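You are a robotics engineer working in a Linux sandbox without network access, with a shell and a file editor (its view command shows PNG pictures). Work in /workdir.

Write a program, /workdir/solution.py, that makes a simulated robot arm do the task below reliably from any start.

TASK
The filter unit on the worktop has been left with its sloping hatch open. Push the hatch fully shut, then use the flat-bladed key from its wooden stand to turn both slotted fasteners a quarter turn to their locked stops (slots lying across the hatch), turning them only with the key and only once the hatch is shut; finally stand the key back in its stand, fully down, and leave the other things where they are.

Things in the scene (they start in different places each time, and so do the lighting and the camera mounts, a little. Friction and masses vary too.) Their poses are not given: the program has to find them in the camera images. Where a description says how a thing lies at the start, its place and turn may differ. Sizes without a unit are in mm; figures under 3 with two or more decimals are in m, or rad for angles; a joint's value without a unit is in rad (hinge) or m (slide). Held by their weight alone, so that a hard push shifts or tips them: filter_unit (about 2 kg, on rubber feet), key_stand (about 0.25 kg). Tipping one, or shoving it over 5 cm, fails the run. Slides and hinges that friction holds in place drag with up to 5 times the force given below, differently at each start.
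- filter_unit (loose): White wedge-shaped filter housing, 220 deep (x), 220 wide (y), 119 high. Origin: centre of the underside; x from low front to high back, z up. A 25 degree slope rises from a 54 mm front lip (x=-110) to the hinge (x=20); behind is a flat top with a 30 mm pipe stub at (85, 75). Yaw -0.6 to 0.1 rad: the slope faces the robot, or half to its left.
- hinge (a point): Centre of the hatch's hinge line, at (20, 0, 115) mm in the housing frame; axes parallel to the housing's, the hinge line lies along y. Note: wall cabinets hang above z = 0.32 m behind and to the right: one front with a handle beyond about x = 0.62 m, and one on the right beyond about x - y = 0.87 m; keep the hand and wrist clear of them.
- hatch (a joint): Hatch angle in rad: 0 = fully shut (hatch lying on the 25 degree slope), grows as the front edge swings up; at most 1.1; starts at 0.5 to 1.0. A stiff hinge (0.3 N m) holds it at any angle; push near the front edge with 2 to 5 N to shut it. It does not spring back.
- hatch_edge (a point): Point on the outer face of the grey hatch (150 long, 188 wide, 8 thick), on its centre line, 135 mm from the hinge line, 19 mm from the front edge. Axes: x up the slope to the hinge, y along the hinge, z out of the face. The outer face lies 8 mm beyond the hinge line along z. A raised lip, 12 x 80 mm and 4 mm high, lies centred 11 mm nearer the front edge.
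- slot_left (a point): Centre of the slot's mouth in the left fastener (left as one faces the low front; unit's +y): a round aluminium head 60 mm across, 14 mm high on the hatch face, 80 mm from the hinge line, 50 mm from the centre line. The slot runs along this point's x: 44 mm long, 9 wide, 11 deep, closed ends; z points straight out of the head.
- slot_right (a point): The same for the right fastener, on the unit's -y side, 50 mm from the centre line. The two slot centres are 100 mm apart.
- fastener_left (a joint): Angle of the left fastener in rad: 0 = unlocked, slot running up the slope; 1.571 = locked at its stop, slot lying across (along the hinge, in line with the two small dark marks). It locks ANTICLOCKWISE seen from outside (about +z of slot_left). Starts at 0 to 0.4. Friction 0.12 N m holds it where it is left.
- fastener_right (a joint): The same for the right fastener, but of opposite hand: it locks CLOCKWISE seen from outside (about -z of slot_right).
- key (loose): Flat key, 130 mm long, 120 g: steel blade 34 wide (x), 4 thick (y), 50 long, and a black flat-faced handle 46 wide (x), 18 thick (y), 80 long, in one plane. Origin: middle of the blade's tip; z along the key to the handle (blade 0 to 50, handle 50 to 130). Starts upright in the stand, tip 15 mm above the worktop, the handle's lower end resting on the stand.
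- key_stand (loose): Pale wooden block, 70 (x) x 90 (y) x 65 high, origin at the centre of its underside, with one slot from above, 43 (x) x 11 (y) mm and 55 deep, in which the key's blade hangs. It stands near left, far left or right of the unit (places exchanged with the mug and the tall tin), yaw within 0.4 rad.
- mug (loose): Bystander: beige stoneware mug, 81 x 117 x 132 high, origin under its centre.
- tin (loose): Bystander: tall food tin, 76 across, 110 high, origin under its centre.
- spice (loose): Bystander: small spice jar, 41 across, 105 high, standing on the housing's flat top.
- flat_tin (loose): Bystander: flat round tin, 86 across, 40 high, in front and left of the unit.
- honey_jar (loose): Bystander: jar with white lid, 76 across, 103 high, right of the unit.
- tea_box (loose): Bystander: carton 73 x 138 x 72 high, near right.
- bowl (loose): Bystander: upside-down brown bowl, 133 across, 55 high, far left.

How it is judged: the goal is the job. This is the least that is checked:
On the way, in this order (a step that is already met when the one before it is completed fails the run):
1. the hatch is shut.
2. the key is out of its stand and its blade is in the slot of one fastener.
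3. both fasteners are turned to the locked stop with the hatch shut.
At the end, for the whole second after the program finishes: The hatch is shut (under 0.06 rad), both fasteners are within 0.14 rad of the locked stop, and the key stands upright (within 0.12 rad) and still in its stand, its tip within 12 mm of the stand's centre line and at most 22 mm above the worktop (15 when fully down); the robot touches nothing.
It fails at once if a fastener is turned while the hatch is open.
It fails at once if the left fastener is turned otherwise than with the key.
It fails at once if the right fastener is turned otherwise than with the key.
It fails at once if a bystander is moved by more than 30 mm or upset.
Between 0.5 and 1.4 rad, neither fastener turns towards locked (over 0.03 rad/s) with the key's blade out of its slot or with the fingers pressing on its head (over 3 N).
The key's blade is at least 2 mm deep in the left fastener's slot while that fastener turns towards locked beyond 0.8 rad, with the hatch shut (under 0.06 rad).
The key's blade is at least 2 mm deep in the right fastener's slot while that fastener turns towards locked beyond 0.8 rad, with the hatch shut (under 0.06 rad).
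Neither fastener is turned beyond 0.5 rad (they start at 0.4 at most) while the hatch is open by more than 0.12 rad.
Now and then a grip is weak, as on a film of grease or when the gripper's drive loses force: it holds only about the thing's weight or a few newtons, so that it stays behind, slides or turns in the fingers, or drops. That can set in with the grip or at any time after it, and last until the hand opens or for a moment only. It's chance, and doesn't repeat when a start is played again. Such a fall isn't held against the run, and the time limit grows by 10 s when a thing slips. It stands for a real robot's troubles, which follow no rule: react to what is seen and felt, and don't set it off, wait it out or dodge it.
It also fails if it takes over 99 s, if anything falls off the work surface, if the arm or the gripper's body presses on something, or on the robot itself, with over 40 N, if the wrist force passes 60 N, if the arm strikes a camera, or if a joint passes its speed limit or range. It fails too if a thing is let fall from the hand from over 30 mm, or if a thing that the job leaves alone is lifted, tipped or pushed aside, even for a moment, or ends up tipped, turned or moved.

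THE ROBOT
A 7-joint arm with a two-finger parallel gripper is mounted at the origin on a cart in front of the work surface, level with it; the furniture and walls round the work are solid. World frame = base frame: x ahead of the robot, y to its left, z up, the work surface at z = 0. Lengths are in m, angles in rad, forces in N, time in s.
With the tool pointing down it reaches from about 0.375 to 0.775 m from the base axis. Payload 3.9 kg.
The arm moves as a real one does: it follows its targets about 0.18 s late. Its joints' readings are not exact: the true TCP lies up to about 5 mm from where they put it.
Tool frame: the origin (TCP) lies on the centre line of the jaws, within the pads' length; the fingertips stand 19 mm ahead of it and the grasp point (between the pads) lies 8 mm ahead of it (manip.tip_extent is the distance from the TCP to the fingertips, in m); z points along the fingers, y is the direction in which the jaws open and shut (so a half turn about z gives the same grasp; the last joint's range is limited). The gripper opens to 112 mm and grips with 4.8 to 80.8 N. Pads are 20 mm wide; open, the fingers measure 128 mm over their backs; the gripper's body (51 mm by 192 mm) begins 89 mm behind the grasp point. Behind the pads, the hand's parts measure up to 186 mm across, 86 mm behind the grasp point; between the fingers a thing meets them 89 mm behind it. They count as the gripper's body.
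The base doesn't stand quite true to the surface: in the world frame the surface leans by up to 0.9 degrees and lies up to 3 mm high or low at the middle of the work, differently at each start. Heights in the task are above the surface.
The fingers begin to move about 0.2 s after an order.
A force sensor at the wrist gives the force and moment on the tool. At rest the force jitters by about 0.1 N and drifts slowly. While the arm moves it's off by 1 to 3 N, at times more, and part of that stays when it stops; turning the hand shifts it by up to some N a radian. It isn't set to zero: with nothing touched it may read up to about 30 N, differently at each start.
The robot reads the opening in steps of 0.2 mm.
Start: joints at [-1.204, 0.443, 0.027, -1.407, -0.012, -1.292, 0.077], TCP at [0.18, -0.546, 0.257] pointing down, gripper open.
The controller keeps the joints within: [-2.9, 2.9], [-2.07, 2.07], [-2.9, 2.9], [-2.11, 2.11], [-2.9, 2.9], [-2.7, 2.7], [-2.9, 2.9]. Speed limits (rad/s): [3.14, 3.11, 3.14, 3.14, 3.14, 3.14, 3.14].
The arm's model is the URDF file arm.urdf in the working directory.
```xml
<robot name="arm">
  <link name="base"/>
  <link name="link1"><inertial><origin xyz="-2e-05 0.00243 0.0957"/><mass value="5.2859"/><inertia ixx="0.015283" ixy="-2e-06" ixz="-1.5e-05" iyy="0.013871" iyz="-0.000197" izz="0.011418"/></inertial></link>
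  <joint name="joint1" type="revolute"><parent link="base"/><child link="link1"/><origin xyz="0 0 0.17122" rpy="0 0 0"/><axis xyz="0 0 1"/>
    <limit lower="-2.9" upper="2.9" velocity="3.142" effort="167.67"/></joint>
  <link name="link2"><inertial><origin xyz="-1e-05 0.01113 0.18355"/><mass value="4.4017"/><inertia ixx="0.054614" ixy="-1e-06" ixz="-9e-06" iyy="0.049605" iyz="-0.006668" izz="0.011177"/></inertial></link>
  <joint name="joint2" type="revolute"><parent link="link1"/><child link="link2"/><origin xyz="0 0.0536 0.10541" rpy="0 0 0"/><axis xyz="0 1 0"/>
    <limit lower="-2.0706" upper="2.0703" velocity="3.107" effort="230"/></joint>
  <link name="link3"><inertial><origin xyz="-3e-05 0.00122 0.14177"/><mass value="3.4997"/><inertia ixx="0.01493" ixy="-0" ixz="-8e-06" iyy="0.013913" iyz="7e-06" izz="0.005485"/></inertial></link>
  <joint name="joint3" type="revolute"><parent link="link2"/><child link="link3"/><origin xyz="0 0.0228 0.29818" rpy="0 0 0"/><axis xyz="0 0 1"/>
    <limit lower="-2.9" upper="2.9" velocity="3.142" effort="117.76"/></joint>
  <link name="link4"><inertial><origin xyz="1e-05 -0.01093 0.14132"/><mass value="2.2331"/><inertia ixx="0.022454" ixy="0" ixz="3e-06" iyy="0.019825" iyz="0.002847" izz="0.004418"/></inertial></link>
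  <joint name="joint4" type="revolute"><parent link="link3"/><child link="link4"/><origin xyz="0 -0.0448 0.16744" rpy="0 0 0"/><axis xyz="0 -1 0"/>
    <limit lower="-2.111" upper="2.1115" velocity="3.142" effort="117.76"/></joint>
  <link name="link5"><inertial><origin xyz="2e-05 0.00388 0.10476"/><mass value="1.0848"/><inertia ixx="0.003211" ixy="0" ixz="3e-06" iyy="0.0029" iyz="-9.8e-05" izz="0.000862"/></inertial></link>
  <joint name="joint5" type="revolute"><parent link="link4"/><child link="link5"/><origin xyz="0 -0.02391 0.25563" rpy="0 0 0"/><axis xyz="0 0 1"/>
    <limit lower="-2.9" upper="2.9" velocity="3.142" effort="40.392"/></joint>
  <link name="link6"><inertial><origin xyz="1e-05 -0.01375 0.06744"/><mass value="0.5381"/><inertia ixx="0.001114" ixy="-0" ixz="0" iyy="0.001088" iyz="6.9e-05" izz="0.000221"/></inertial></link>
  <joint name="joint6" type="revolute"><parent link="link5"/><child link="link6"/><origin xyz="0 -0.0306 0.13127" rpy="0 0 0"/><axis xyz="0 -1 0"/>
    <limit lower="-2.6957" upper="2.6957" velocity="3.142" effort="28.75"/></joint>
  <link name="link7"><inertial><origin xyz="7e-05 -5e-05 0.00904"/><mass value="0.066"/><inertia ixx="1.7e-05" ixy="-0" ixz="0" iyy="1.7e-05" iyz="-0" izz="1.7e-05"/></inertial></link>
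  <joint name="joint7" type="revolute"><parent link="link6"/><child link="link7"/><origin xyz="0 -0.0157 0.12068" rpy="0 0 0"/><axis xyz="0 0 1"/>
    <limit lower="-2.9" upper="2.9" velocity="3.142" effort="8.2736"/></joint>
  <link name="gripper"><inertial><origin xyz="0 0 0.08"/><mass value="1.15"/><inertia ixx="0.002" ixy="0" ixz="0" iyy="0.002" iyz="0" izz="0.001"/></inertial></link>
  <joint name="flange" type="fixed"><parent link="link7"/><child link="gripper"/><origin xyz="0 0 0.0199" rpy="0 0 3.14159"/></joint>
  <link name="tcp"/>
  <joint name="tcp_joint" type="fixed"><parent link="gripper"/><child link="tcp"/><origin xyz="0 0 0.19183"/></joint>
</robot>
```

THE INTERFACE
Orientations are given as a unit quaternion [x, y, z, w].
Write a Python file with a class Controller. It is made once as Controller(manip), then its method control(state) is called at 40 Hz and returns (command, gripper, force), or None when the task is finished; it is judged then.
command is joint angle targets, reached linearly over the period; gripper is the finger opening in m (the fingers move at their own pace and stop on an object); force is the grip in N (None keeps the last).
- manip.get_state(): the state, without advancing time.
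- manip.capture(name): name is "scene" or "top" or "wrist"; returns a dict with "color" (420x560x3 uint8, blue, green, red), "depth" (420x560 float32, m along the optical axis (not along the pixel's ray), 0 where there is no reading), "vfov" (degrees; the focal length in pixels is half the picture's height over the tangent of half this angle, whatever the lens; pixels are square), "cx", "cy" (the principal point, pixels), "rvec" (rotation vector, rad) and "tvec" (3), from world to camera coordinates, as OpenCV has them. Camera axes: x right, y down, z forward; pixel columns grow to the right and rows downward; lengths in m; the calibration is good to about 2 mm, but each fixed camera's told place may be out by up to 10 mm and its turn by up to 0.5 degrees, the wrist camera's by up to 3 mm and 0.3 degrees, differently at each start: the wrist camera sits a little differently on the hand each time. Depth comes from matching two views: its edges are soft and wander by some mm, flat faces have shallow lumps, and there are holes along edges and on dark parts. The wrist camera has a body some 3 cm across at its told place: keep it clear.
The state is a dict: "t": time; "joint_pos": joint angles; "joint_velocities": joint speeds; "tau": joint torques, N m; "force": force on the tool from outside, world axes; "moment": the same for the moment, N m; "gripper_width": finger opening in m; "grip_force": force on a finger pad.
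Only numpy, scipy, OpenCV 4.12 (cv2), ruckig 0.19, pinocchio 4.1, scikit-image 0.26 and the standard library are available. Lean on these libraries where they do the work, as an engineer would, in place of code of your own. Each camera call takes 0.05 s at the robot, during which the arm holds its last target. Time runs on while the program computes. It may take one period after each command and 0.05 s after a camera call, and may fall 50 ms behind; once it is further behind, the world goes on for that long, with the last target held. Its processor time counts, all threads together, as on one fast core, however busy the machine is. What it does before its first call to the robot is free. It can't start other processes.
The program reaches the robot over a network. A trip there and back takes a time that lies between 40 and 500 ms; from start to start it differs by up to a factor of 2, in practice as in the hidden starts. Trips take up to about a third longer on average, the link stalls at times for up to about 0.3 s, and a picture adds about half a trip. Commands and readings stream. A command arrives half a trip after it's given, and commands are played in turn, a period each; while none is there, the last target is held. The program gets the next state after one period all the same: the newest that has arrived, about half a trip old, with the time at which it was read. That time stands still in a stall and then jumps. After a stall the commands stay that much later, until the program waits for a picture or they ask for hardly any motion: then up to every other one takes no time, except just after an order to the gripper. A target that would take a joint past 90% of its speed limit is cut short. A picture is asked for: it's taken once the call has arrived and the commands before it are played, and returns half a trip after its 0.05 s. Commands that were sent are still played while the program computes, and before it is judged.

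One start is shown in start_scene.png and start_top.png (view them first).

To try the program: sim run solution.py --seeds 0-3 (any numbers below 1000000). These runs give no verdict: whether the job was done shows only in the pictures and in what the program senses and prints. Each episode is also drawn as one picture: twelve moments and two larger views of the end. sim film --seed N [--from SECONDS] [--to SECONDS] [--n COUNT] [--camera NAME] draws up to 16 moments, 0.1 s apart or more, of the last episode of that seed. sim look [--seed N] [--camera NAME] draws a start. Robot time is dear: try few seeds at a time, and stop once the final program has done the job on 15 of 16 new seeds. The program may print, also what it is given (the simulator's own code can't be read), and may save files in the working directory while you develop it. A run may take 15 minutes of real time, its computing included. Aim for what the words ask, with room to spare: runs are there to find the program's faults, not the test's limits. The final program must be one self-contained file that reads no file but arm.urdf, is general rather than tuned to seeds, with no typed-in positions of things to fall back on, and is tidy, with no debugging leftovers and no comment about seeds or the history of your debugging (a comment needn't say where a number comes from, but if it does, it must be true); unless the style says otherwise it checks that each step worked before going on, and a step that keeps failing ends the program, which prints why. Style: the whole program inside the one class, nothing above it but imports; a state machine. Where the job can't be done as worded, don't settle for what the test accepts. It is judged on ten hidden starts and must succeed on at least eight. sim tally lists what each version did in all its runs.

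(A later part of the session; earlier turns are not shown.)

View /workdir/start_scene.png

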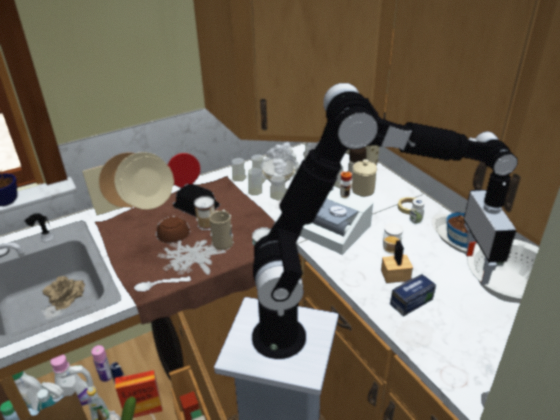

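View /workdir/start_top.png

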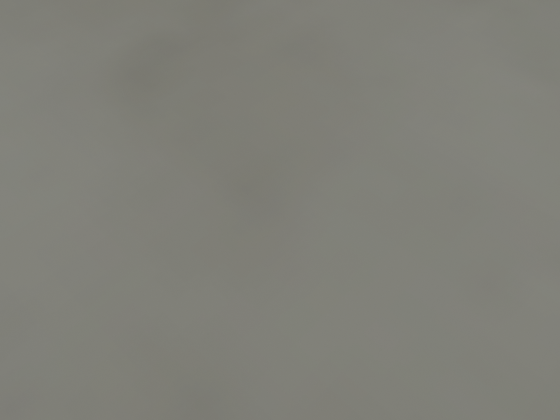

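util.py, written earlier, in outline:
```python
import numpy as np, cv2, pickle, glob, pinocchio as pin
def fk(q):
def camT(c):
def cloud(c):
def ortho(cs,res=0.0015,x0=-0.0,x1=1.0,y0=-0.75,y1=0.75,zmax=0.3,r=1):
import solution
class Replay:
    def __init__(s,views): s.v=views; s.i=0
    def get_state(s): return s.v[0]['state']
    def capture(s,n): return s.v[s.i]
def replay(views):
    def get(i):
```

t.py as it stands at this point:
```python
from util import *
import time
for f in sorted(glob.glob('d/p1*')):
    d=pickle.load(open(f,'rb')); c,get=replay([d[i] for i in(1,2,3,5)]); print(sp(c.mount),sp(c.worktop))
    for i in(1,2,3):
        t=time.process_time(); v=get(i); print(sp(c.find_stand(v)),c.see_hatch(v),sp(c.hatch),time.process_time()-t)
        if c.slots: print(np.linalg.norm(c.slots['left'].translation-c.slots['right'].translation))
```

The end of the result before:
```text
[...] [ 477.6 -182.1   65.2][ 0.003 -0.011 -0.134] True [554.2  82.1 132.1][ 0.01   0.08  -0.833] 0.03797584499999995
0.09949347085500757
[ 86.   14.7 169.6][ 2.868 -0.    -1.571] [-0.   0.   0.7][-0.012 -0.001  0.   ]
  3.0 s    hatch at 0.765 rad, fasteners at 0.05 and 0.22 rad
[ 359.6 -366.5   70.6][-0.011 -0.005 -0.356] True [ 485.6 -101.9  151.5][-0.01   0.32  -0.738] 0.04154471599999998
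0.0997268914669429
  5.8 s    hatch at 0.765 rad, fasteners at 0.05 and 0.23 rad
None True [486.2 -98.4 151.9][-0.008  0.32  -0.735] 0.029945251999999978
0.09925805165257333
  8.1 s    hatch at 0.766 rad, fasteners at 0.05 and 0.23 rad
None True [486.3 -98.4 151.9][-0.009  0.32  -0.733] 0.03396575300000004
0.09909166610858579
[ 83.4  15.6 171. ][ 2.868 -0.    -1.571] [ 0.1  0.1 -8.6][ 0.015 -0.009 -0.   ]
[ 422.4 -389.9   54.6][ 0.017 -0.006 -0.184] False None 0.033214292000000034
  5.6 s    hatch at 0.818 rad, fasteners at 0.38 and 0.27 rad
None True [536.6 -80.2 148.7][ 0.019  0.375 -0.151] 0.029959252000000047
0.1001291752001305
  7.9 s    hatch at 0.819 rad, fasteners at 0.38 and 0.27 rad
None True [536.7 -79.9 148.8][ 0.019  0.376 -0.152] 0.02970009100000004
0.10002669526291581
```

```bash
cd /workdir; cat > go.sh <<'E'
cat solution.py wrap.txt $2 > dev.py; sim run dev.py --seeds $1 | tee last.txt
python3 - <<'P'
import re,os
s=None
for l in open('last.txt'):
    m=re.match(r'seed (\d+):',l)
    if m:s=m[1]
    m=re.search(r'd/r_\d+.pkl',l)
    if m: os.rename(m[0],'d/s%s.pkl'%s)
P
E
bash go.sh 39
```

```text
seed 39: ran (51.27 s)
  peaks (forces smoothed over 0.04 s; joint_speed as a share of its limit): {'wrist_N': 17.79, 'joint_speed': 0.49}
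  printed:
      0.0 s  survey
      3.8 s    hatch at 0.819 rad, fasteners at 0.38 and 0.27 rad
      3.8 s  shut_hatch
     10.1 s  check_hatch
     11.2 s    hatch at 0.001 rad, fasteners at 0.40 and 0.24 rad
     11.2 s  take_key
     18.4 s  carry_key
     20.4 s  inspect
     20.9 s    hatch at 0.003 rad, fasteners at 0.40 and 0.24 rad
     20.9 s  insert_key
     24.4 s  turn_key
     29.0 s  inspect
     31.3 s    hatch at 0.002 rad, fasteners at 1.58 and 0.23 rad
     31.3 s  insert_key
     34.5 s  turn_key
     39.3 s  inspect
     41.3 s    hatch at 0.001 rad, fasteners at 1.58 and 1.57 rad
     41.3 s  return_key
     49.8 s  done: hatch shut, both fasteners locked, key in its stand
    d/r_16756646.pkl
seed 39 drawn, picture: /workdir/pics/film_5_39.png
1 run
```

```bash
cd /workdir; cat > show.py <<'E'
from util import *
import sys
d=pickle.load(open('d/s%s.pkl'%sys.argv[1],'rb'))
ims=[]
for i,v in enumerate(d['views']):
    im=v['color'].copy(); cv2.putText(im,'%d %s %.1f'%(i,v['name'][:20],v['state']['t']),(5,400),0,.8,(0,255,0),2); ims.append(cv2.resize(im,(480,360)))
ims=ims[1:]
while len(ims)%4: ims.append(ims[0]*0)
cv2.imwrite('m.png',np.vstack([np.hstack(ims[i:i+4]) for i in range(0,len(ims),4)]))
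L=d['log']; t0,t1=(float(sys.argv[2]),float(sys.argv[3])) if len(sys.argv)>2 else (0,L[-1]['t'])
L=[l for l in L if t0<=l['t']<=t1]; t=np.array([l['t'] for l in L]); T=[fk(l['joint_pos']) for l in L]; Fl=np.diag([1,-1,-1])
Fo=np.array([Fl@a[:3,:3].T@(l['force']-L[0]['force']) for a,l in zip(T,L)]); Mo=np.array([Fl@a[:3,:3].T@(l['moment']-L[0]['moment']) for a,l in zip(T,L)])
E=np.array([Fl@a[:3,:3].T@(fk(l['q'])[:3,3]-a[:3,3])*1e3 for a,l in zip(T,L)]).clip(-6,6)
G=np.array([[l['grip_force'],min(l['gripper_width']*1e3,80)] for l in L]); Q=np.array([[l['joint_pos'][6],l['q'][6],l['joint_pos'][3]] for l in L])
rows=[];W=1800;H=230
for n,Y in(('F',Fo),('M',Mo),('err',E),('grip,w',G),('q7,q4',Q)):
    im=np.full((H,W,3),255,np.uint8); lo,hi=Y.min()-1e-3,Y.max()+1e-3; X=lambda t:((t-t0)/(t1-t0)*(W-60)+55); YY=lambda y:(H-10-(y-lo)/(hi-lo)*(H-25))
    for y in np.linspace(lo,hi,5): cv2.line(im,(55,int(YY(y))),(W,int(YY(y))),(220,220,220)); cv2.putText(im,'%.2f'%y,(0,int(YY(y))),0,.45,(0,0,0))
    for s in range(int(t0)+1,int(t1)+1,1+int((t1-t0)/40)): cv2.line(im,(int(X(s)),0),(int(X(s)),H),(230,230,230)); cv2.putText(im,str(s),(int(X(s)),H-1),0,.4,(0,0,0))
    for s,x in d['said']:
        if x[0]!=' ': cv2.putText(im,'|'+x[:12],(int(X(s)),12),0,.45,(150,0,150))
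    for k in range(Y.shape[1]): cv2.polylines(im,[np.c_[X(t),YY(Y[:,k])].astype(np.int32)],False,[(0,0,255),(0,160,0),(255,0,0)][k])
    cv2.putText(im,n,(60,35),0,.6,(0,0,0)); rows.append(im)
cv2.imwrite('m2.png',np.vstack(rows))
E
python3 show.py 39
```

View /workdir/m.png

View /workdir/m2.png

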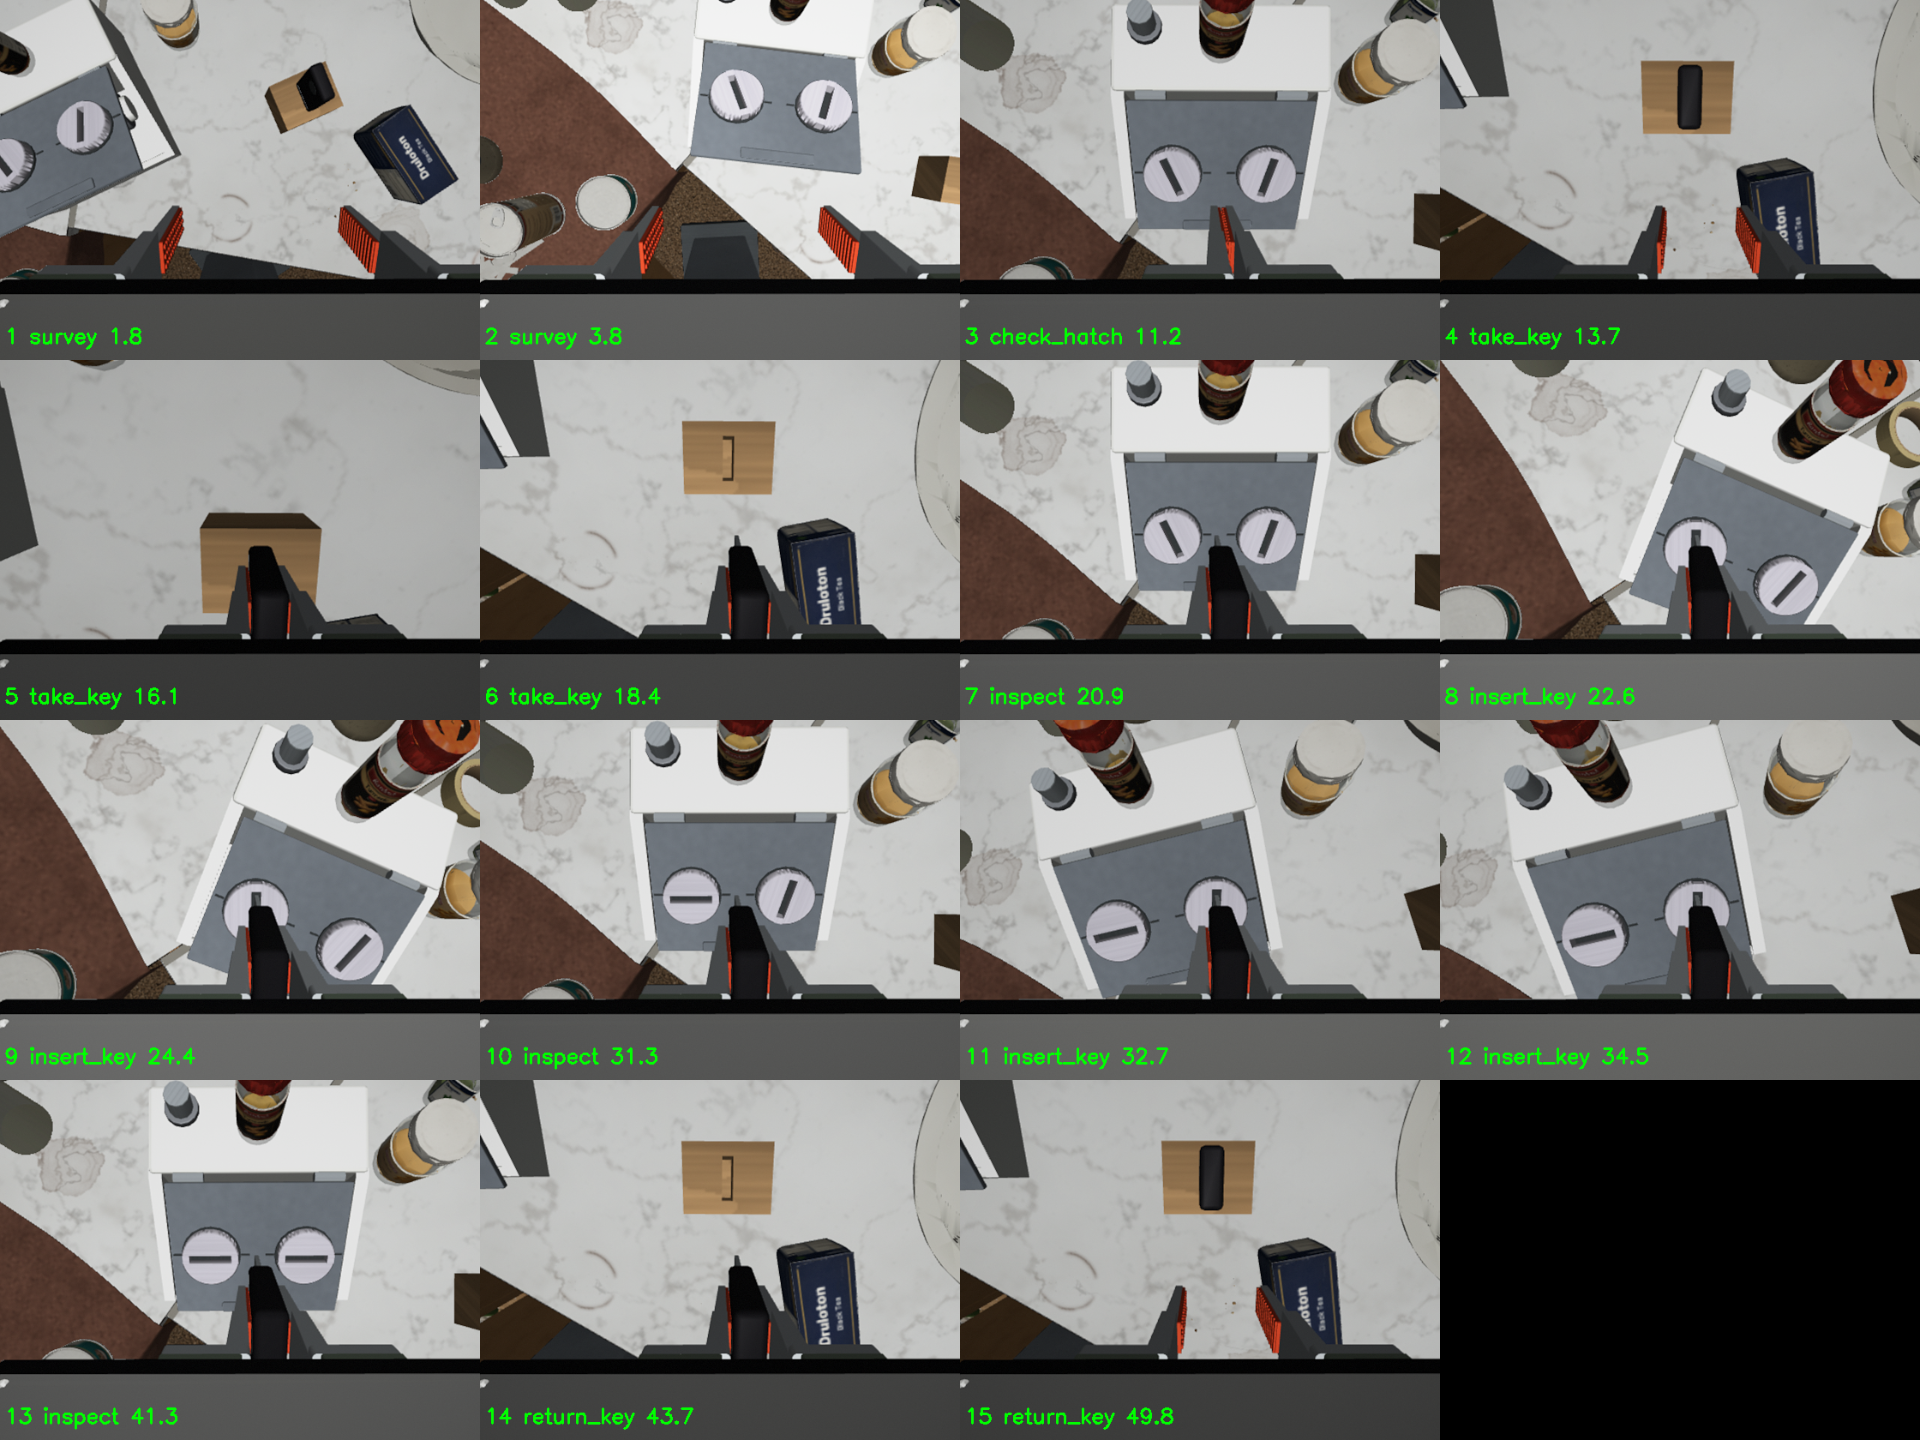

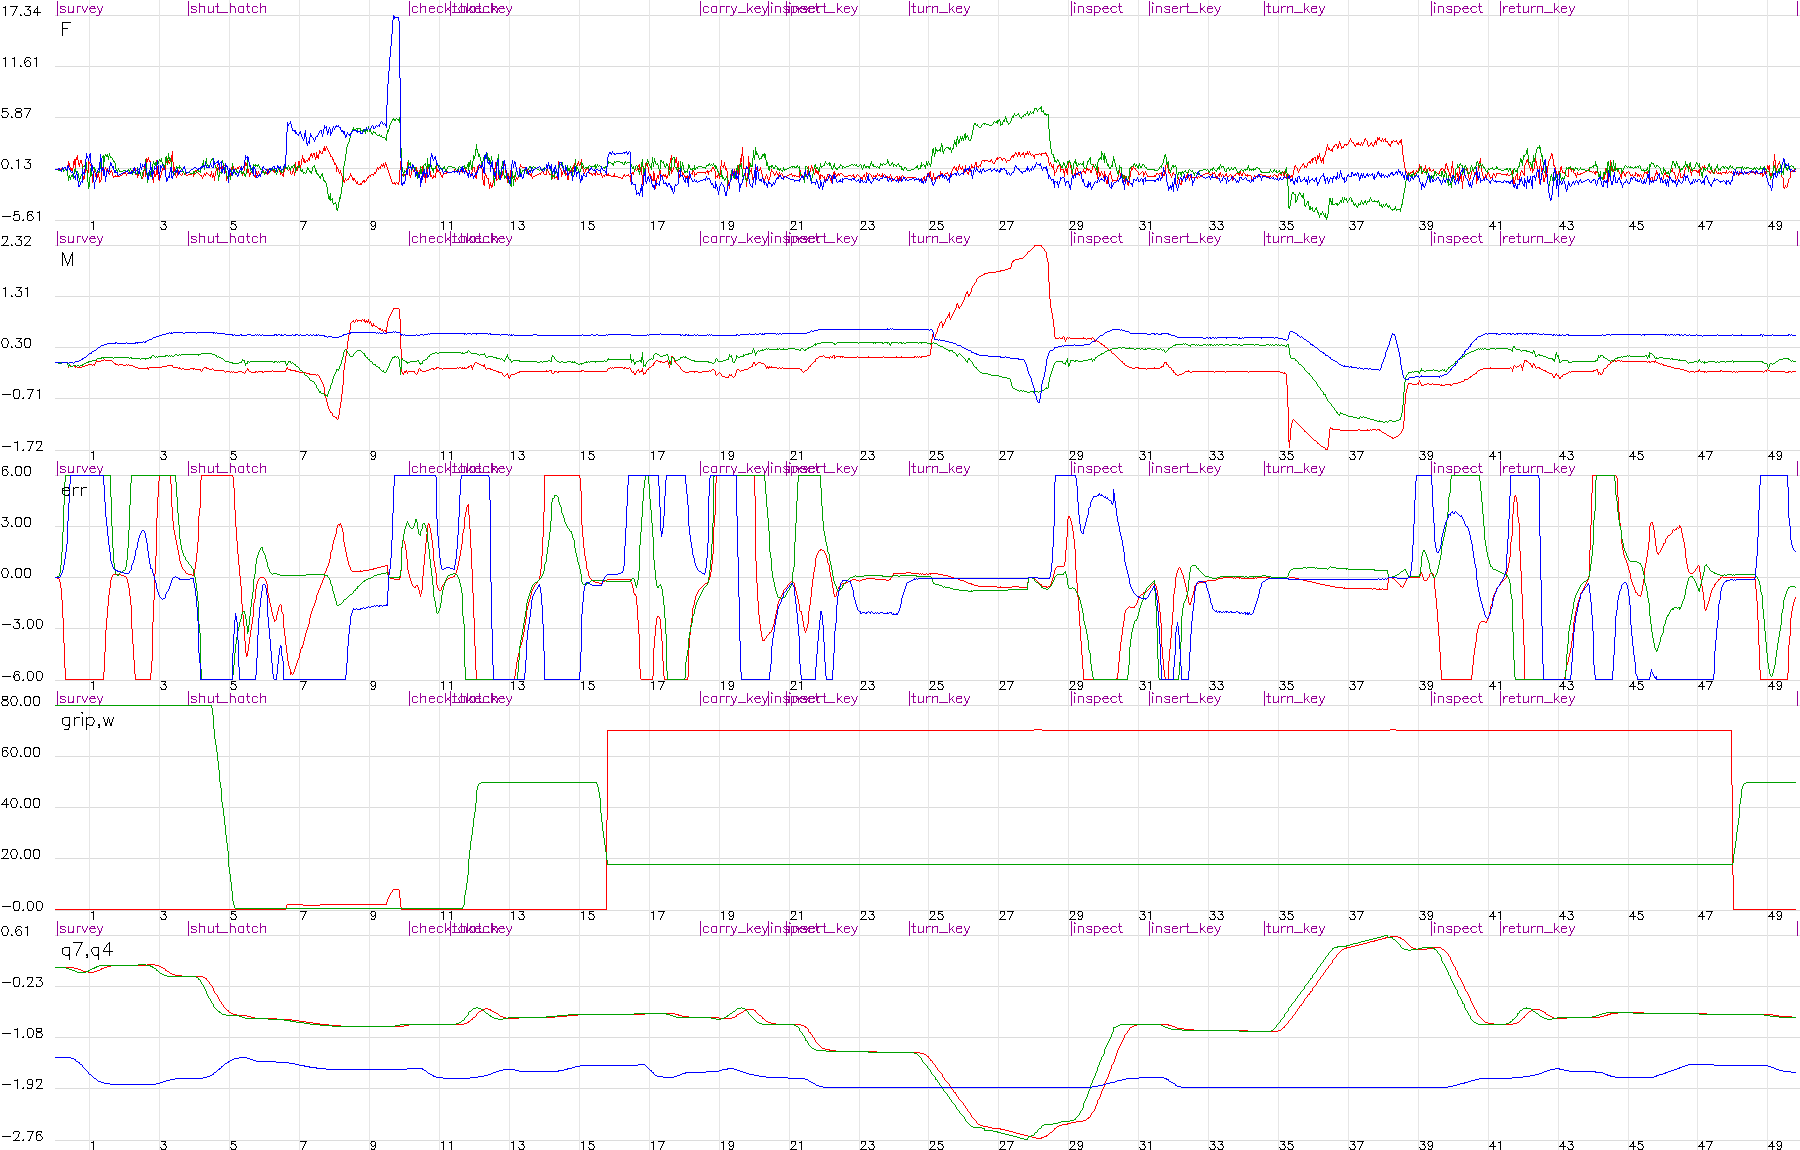

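```bash
cd /workdir; cat > t.py <<'E'
from util import *
d=pickle.load(open('d/s39.pkl','rb')); c,get=replay(d['views']); o=[]
for i in (6,7,14):
    v=get(i); P=c.local(v['hand'],v['points']); im=np.full((700,500,3),255,np.uint8)
    pt=lambda x,z:(int(250+x*4000),int(300-z*4000))
    cv2.rectangle(im,pt(-.023,.045),pt(.023,-.035),(0,200,0));cv2.rectangle(im,pt(-.017,-.035),pt(.017,-.085),(0,200,0))
    for w,col in((.006,(0,0,255)),(.0015,(255,0,0))):
        for p in P[np.abs(P[...,1])<w]: cv2.circle(im,pt(p[0],p[2]),0,col)
    dd=cv2.applyColorMap(np.clip(v['depth']*700,0,255).astype(np.uint8),cv2.COLORMAP_TURBO)
    col=(255*(v['color']/255.)**.6).astype(np.uint8)
    o.append(np.vstack([im,cv2.resize(np.hstack([col[185:335,280:345],dd[185:335,280:345]]),(500,577),interpolation=0)]))
cv2.imwrite('m.png',np.hstack(o))
for i in (1,4,6,14,15):
    v=get(i); s=c.find_stand(v); P=c.local(s,v['points']); k=(abs(P[...,0])<.04)&(abs(P[...,1])<.03)&(P[...,2]>.07); print(sp(s),k.sum(),k.sum() and (np.median(P[k],0),c.rectangle(P[k][:,:2])))
for i in (3,7,10,13): c.see_hatch(get(i)); print(sp(c.hatch))
E
python3 t.py
```

View /workdir/m.png

```text
[ 422.6 -390.    55. ][ 0.016 -0.006 -0.18 ] 748 (array([-0.0004,  0.0019,  0.08  ]), (array([ 0.0005, -0.0009]), array([0.0454, 0.0211]), np.float64(3.134715572706882)))
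[ 422.8 -389.7   55. ][ 0.016 -0.006 -0.179] 1664 (array([0.001 , 0.0003, 0.0801]), (array([ 0.0005, -0.0006]), array([0.0463, 0.0178]), np.float64(3.1407493636306194)))
[ 422.7 -389.6   55. ][ 0.016 -0.006 -0.18 ] 0 0
[ 422.5 -389.7   55. ][ 0.016 -0.006 -0.184] 0 0
[ 422.5 -389.7   55. ][ 0.016 -0.006 -0.183] 1895 (array([ 0.001 , -0.0004,  0.0802]), (array([ 0.0004, -0.001 ]), array([0.0462, 0.0178]), np.float64(3.1336447156325606)))
 11.2 s    hatch at 0.001 rad, fasteners at 0.40 and 0.24 rad
[533.5 -80.9  83.7][ 0.015 -0.441 -0.173]
 20.9 s    hatch at 0.002 rad, fasteners at 0.40 and 0.24 rad
[533.5 -80.9  83.8][ 0.014 -0.44  -0.172]
 31.3 s    hatch at 0.002 rad, fasteners at 1.58 and 0.23 rad
[533.5 -80.8  83.8][ 0.017 -0.441 -0.175]
 41.3 s    hatch at 0.001 rad, fasteners at 1.58 and 1.57 rad
[533.6 -81.   83.9][ 0.015 -0.441 -0.172]
```

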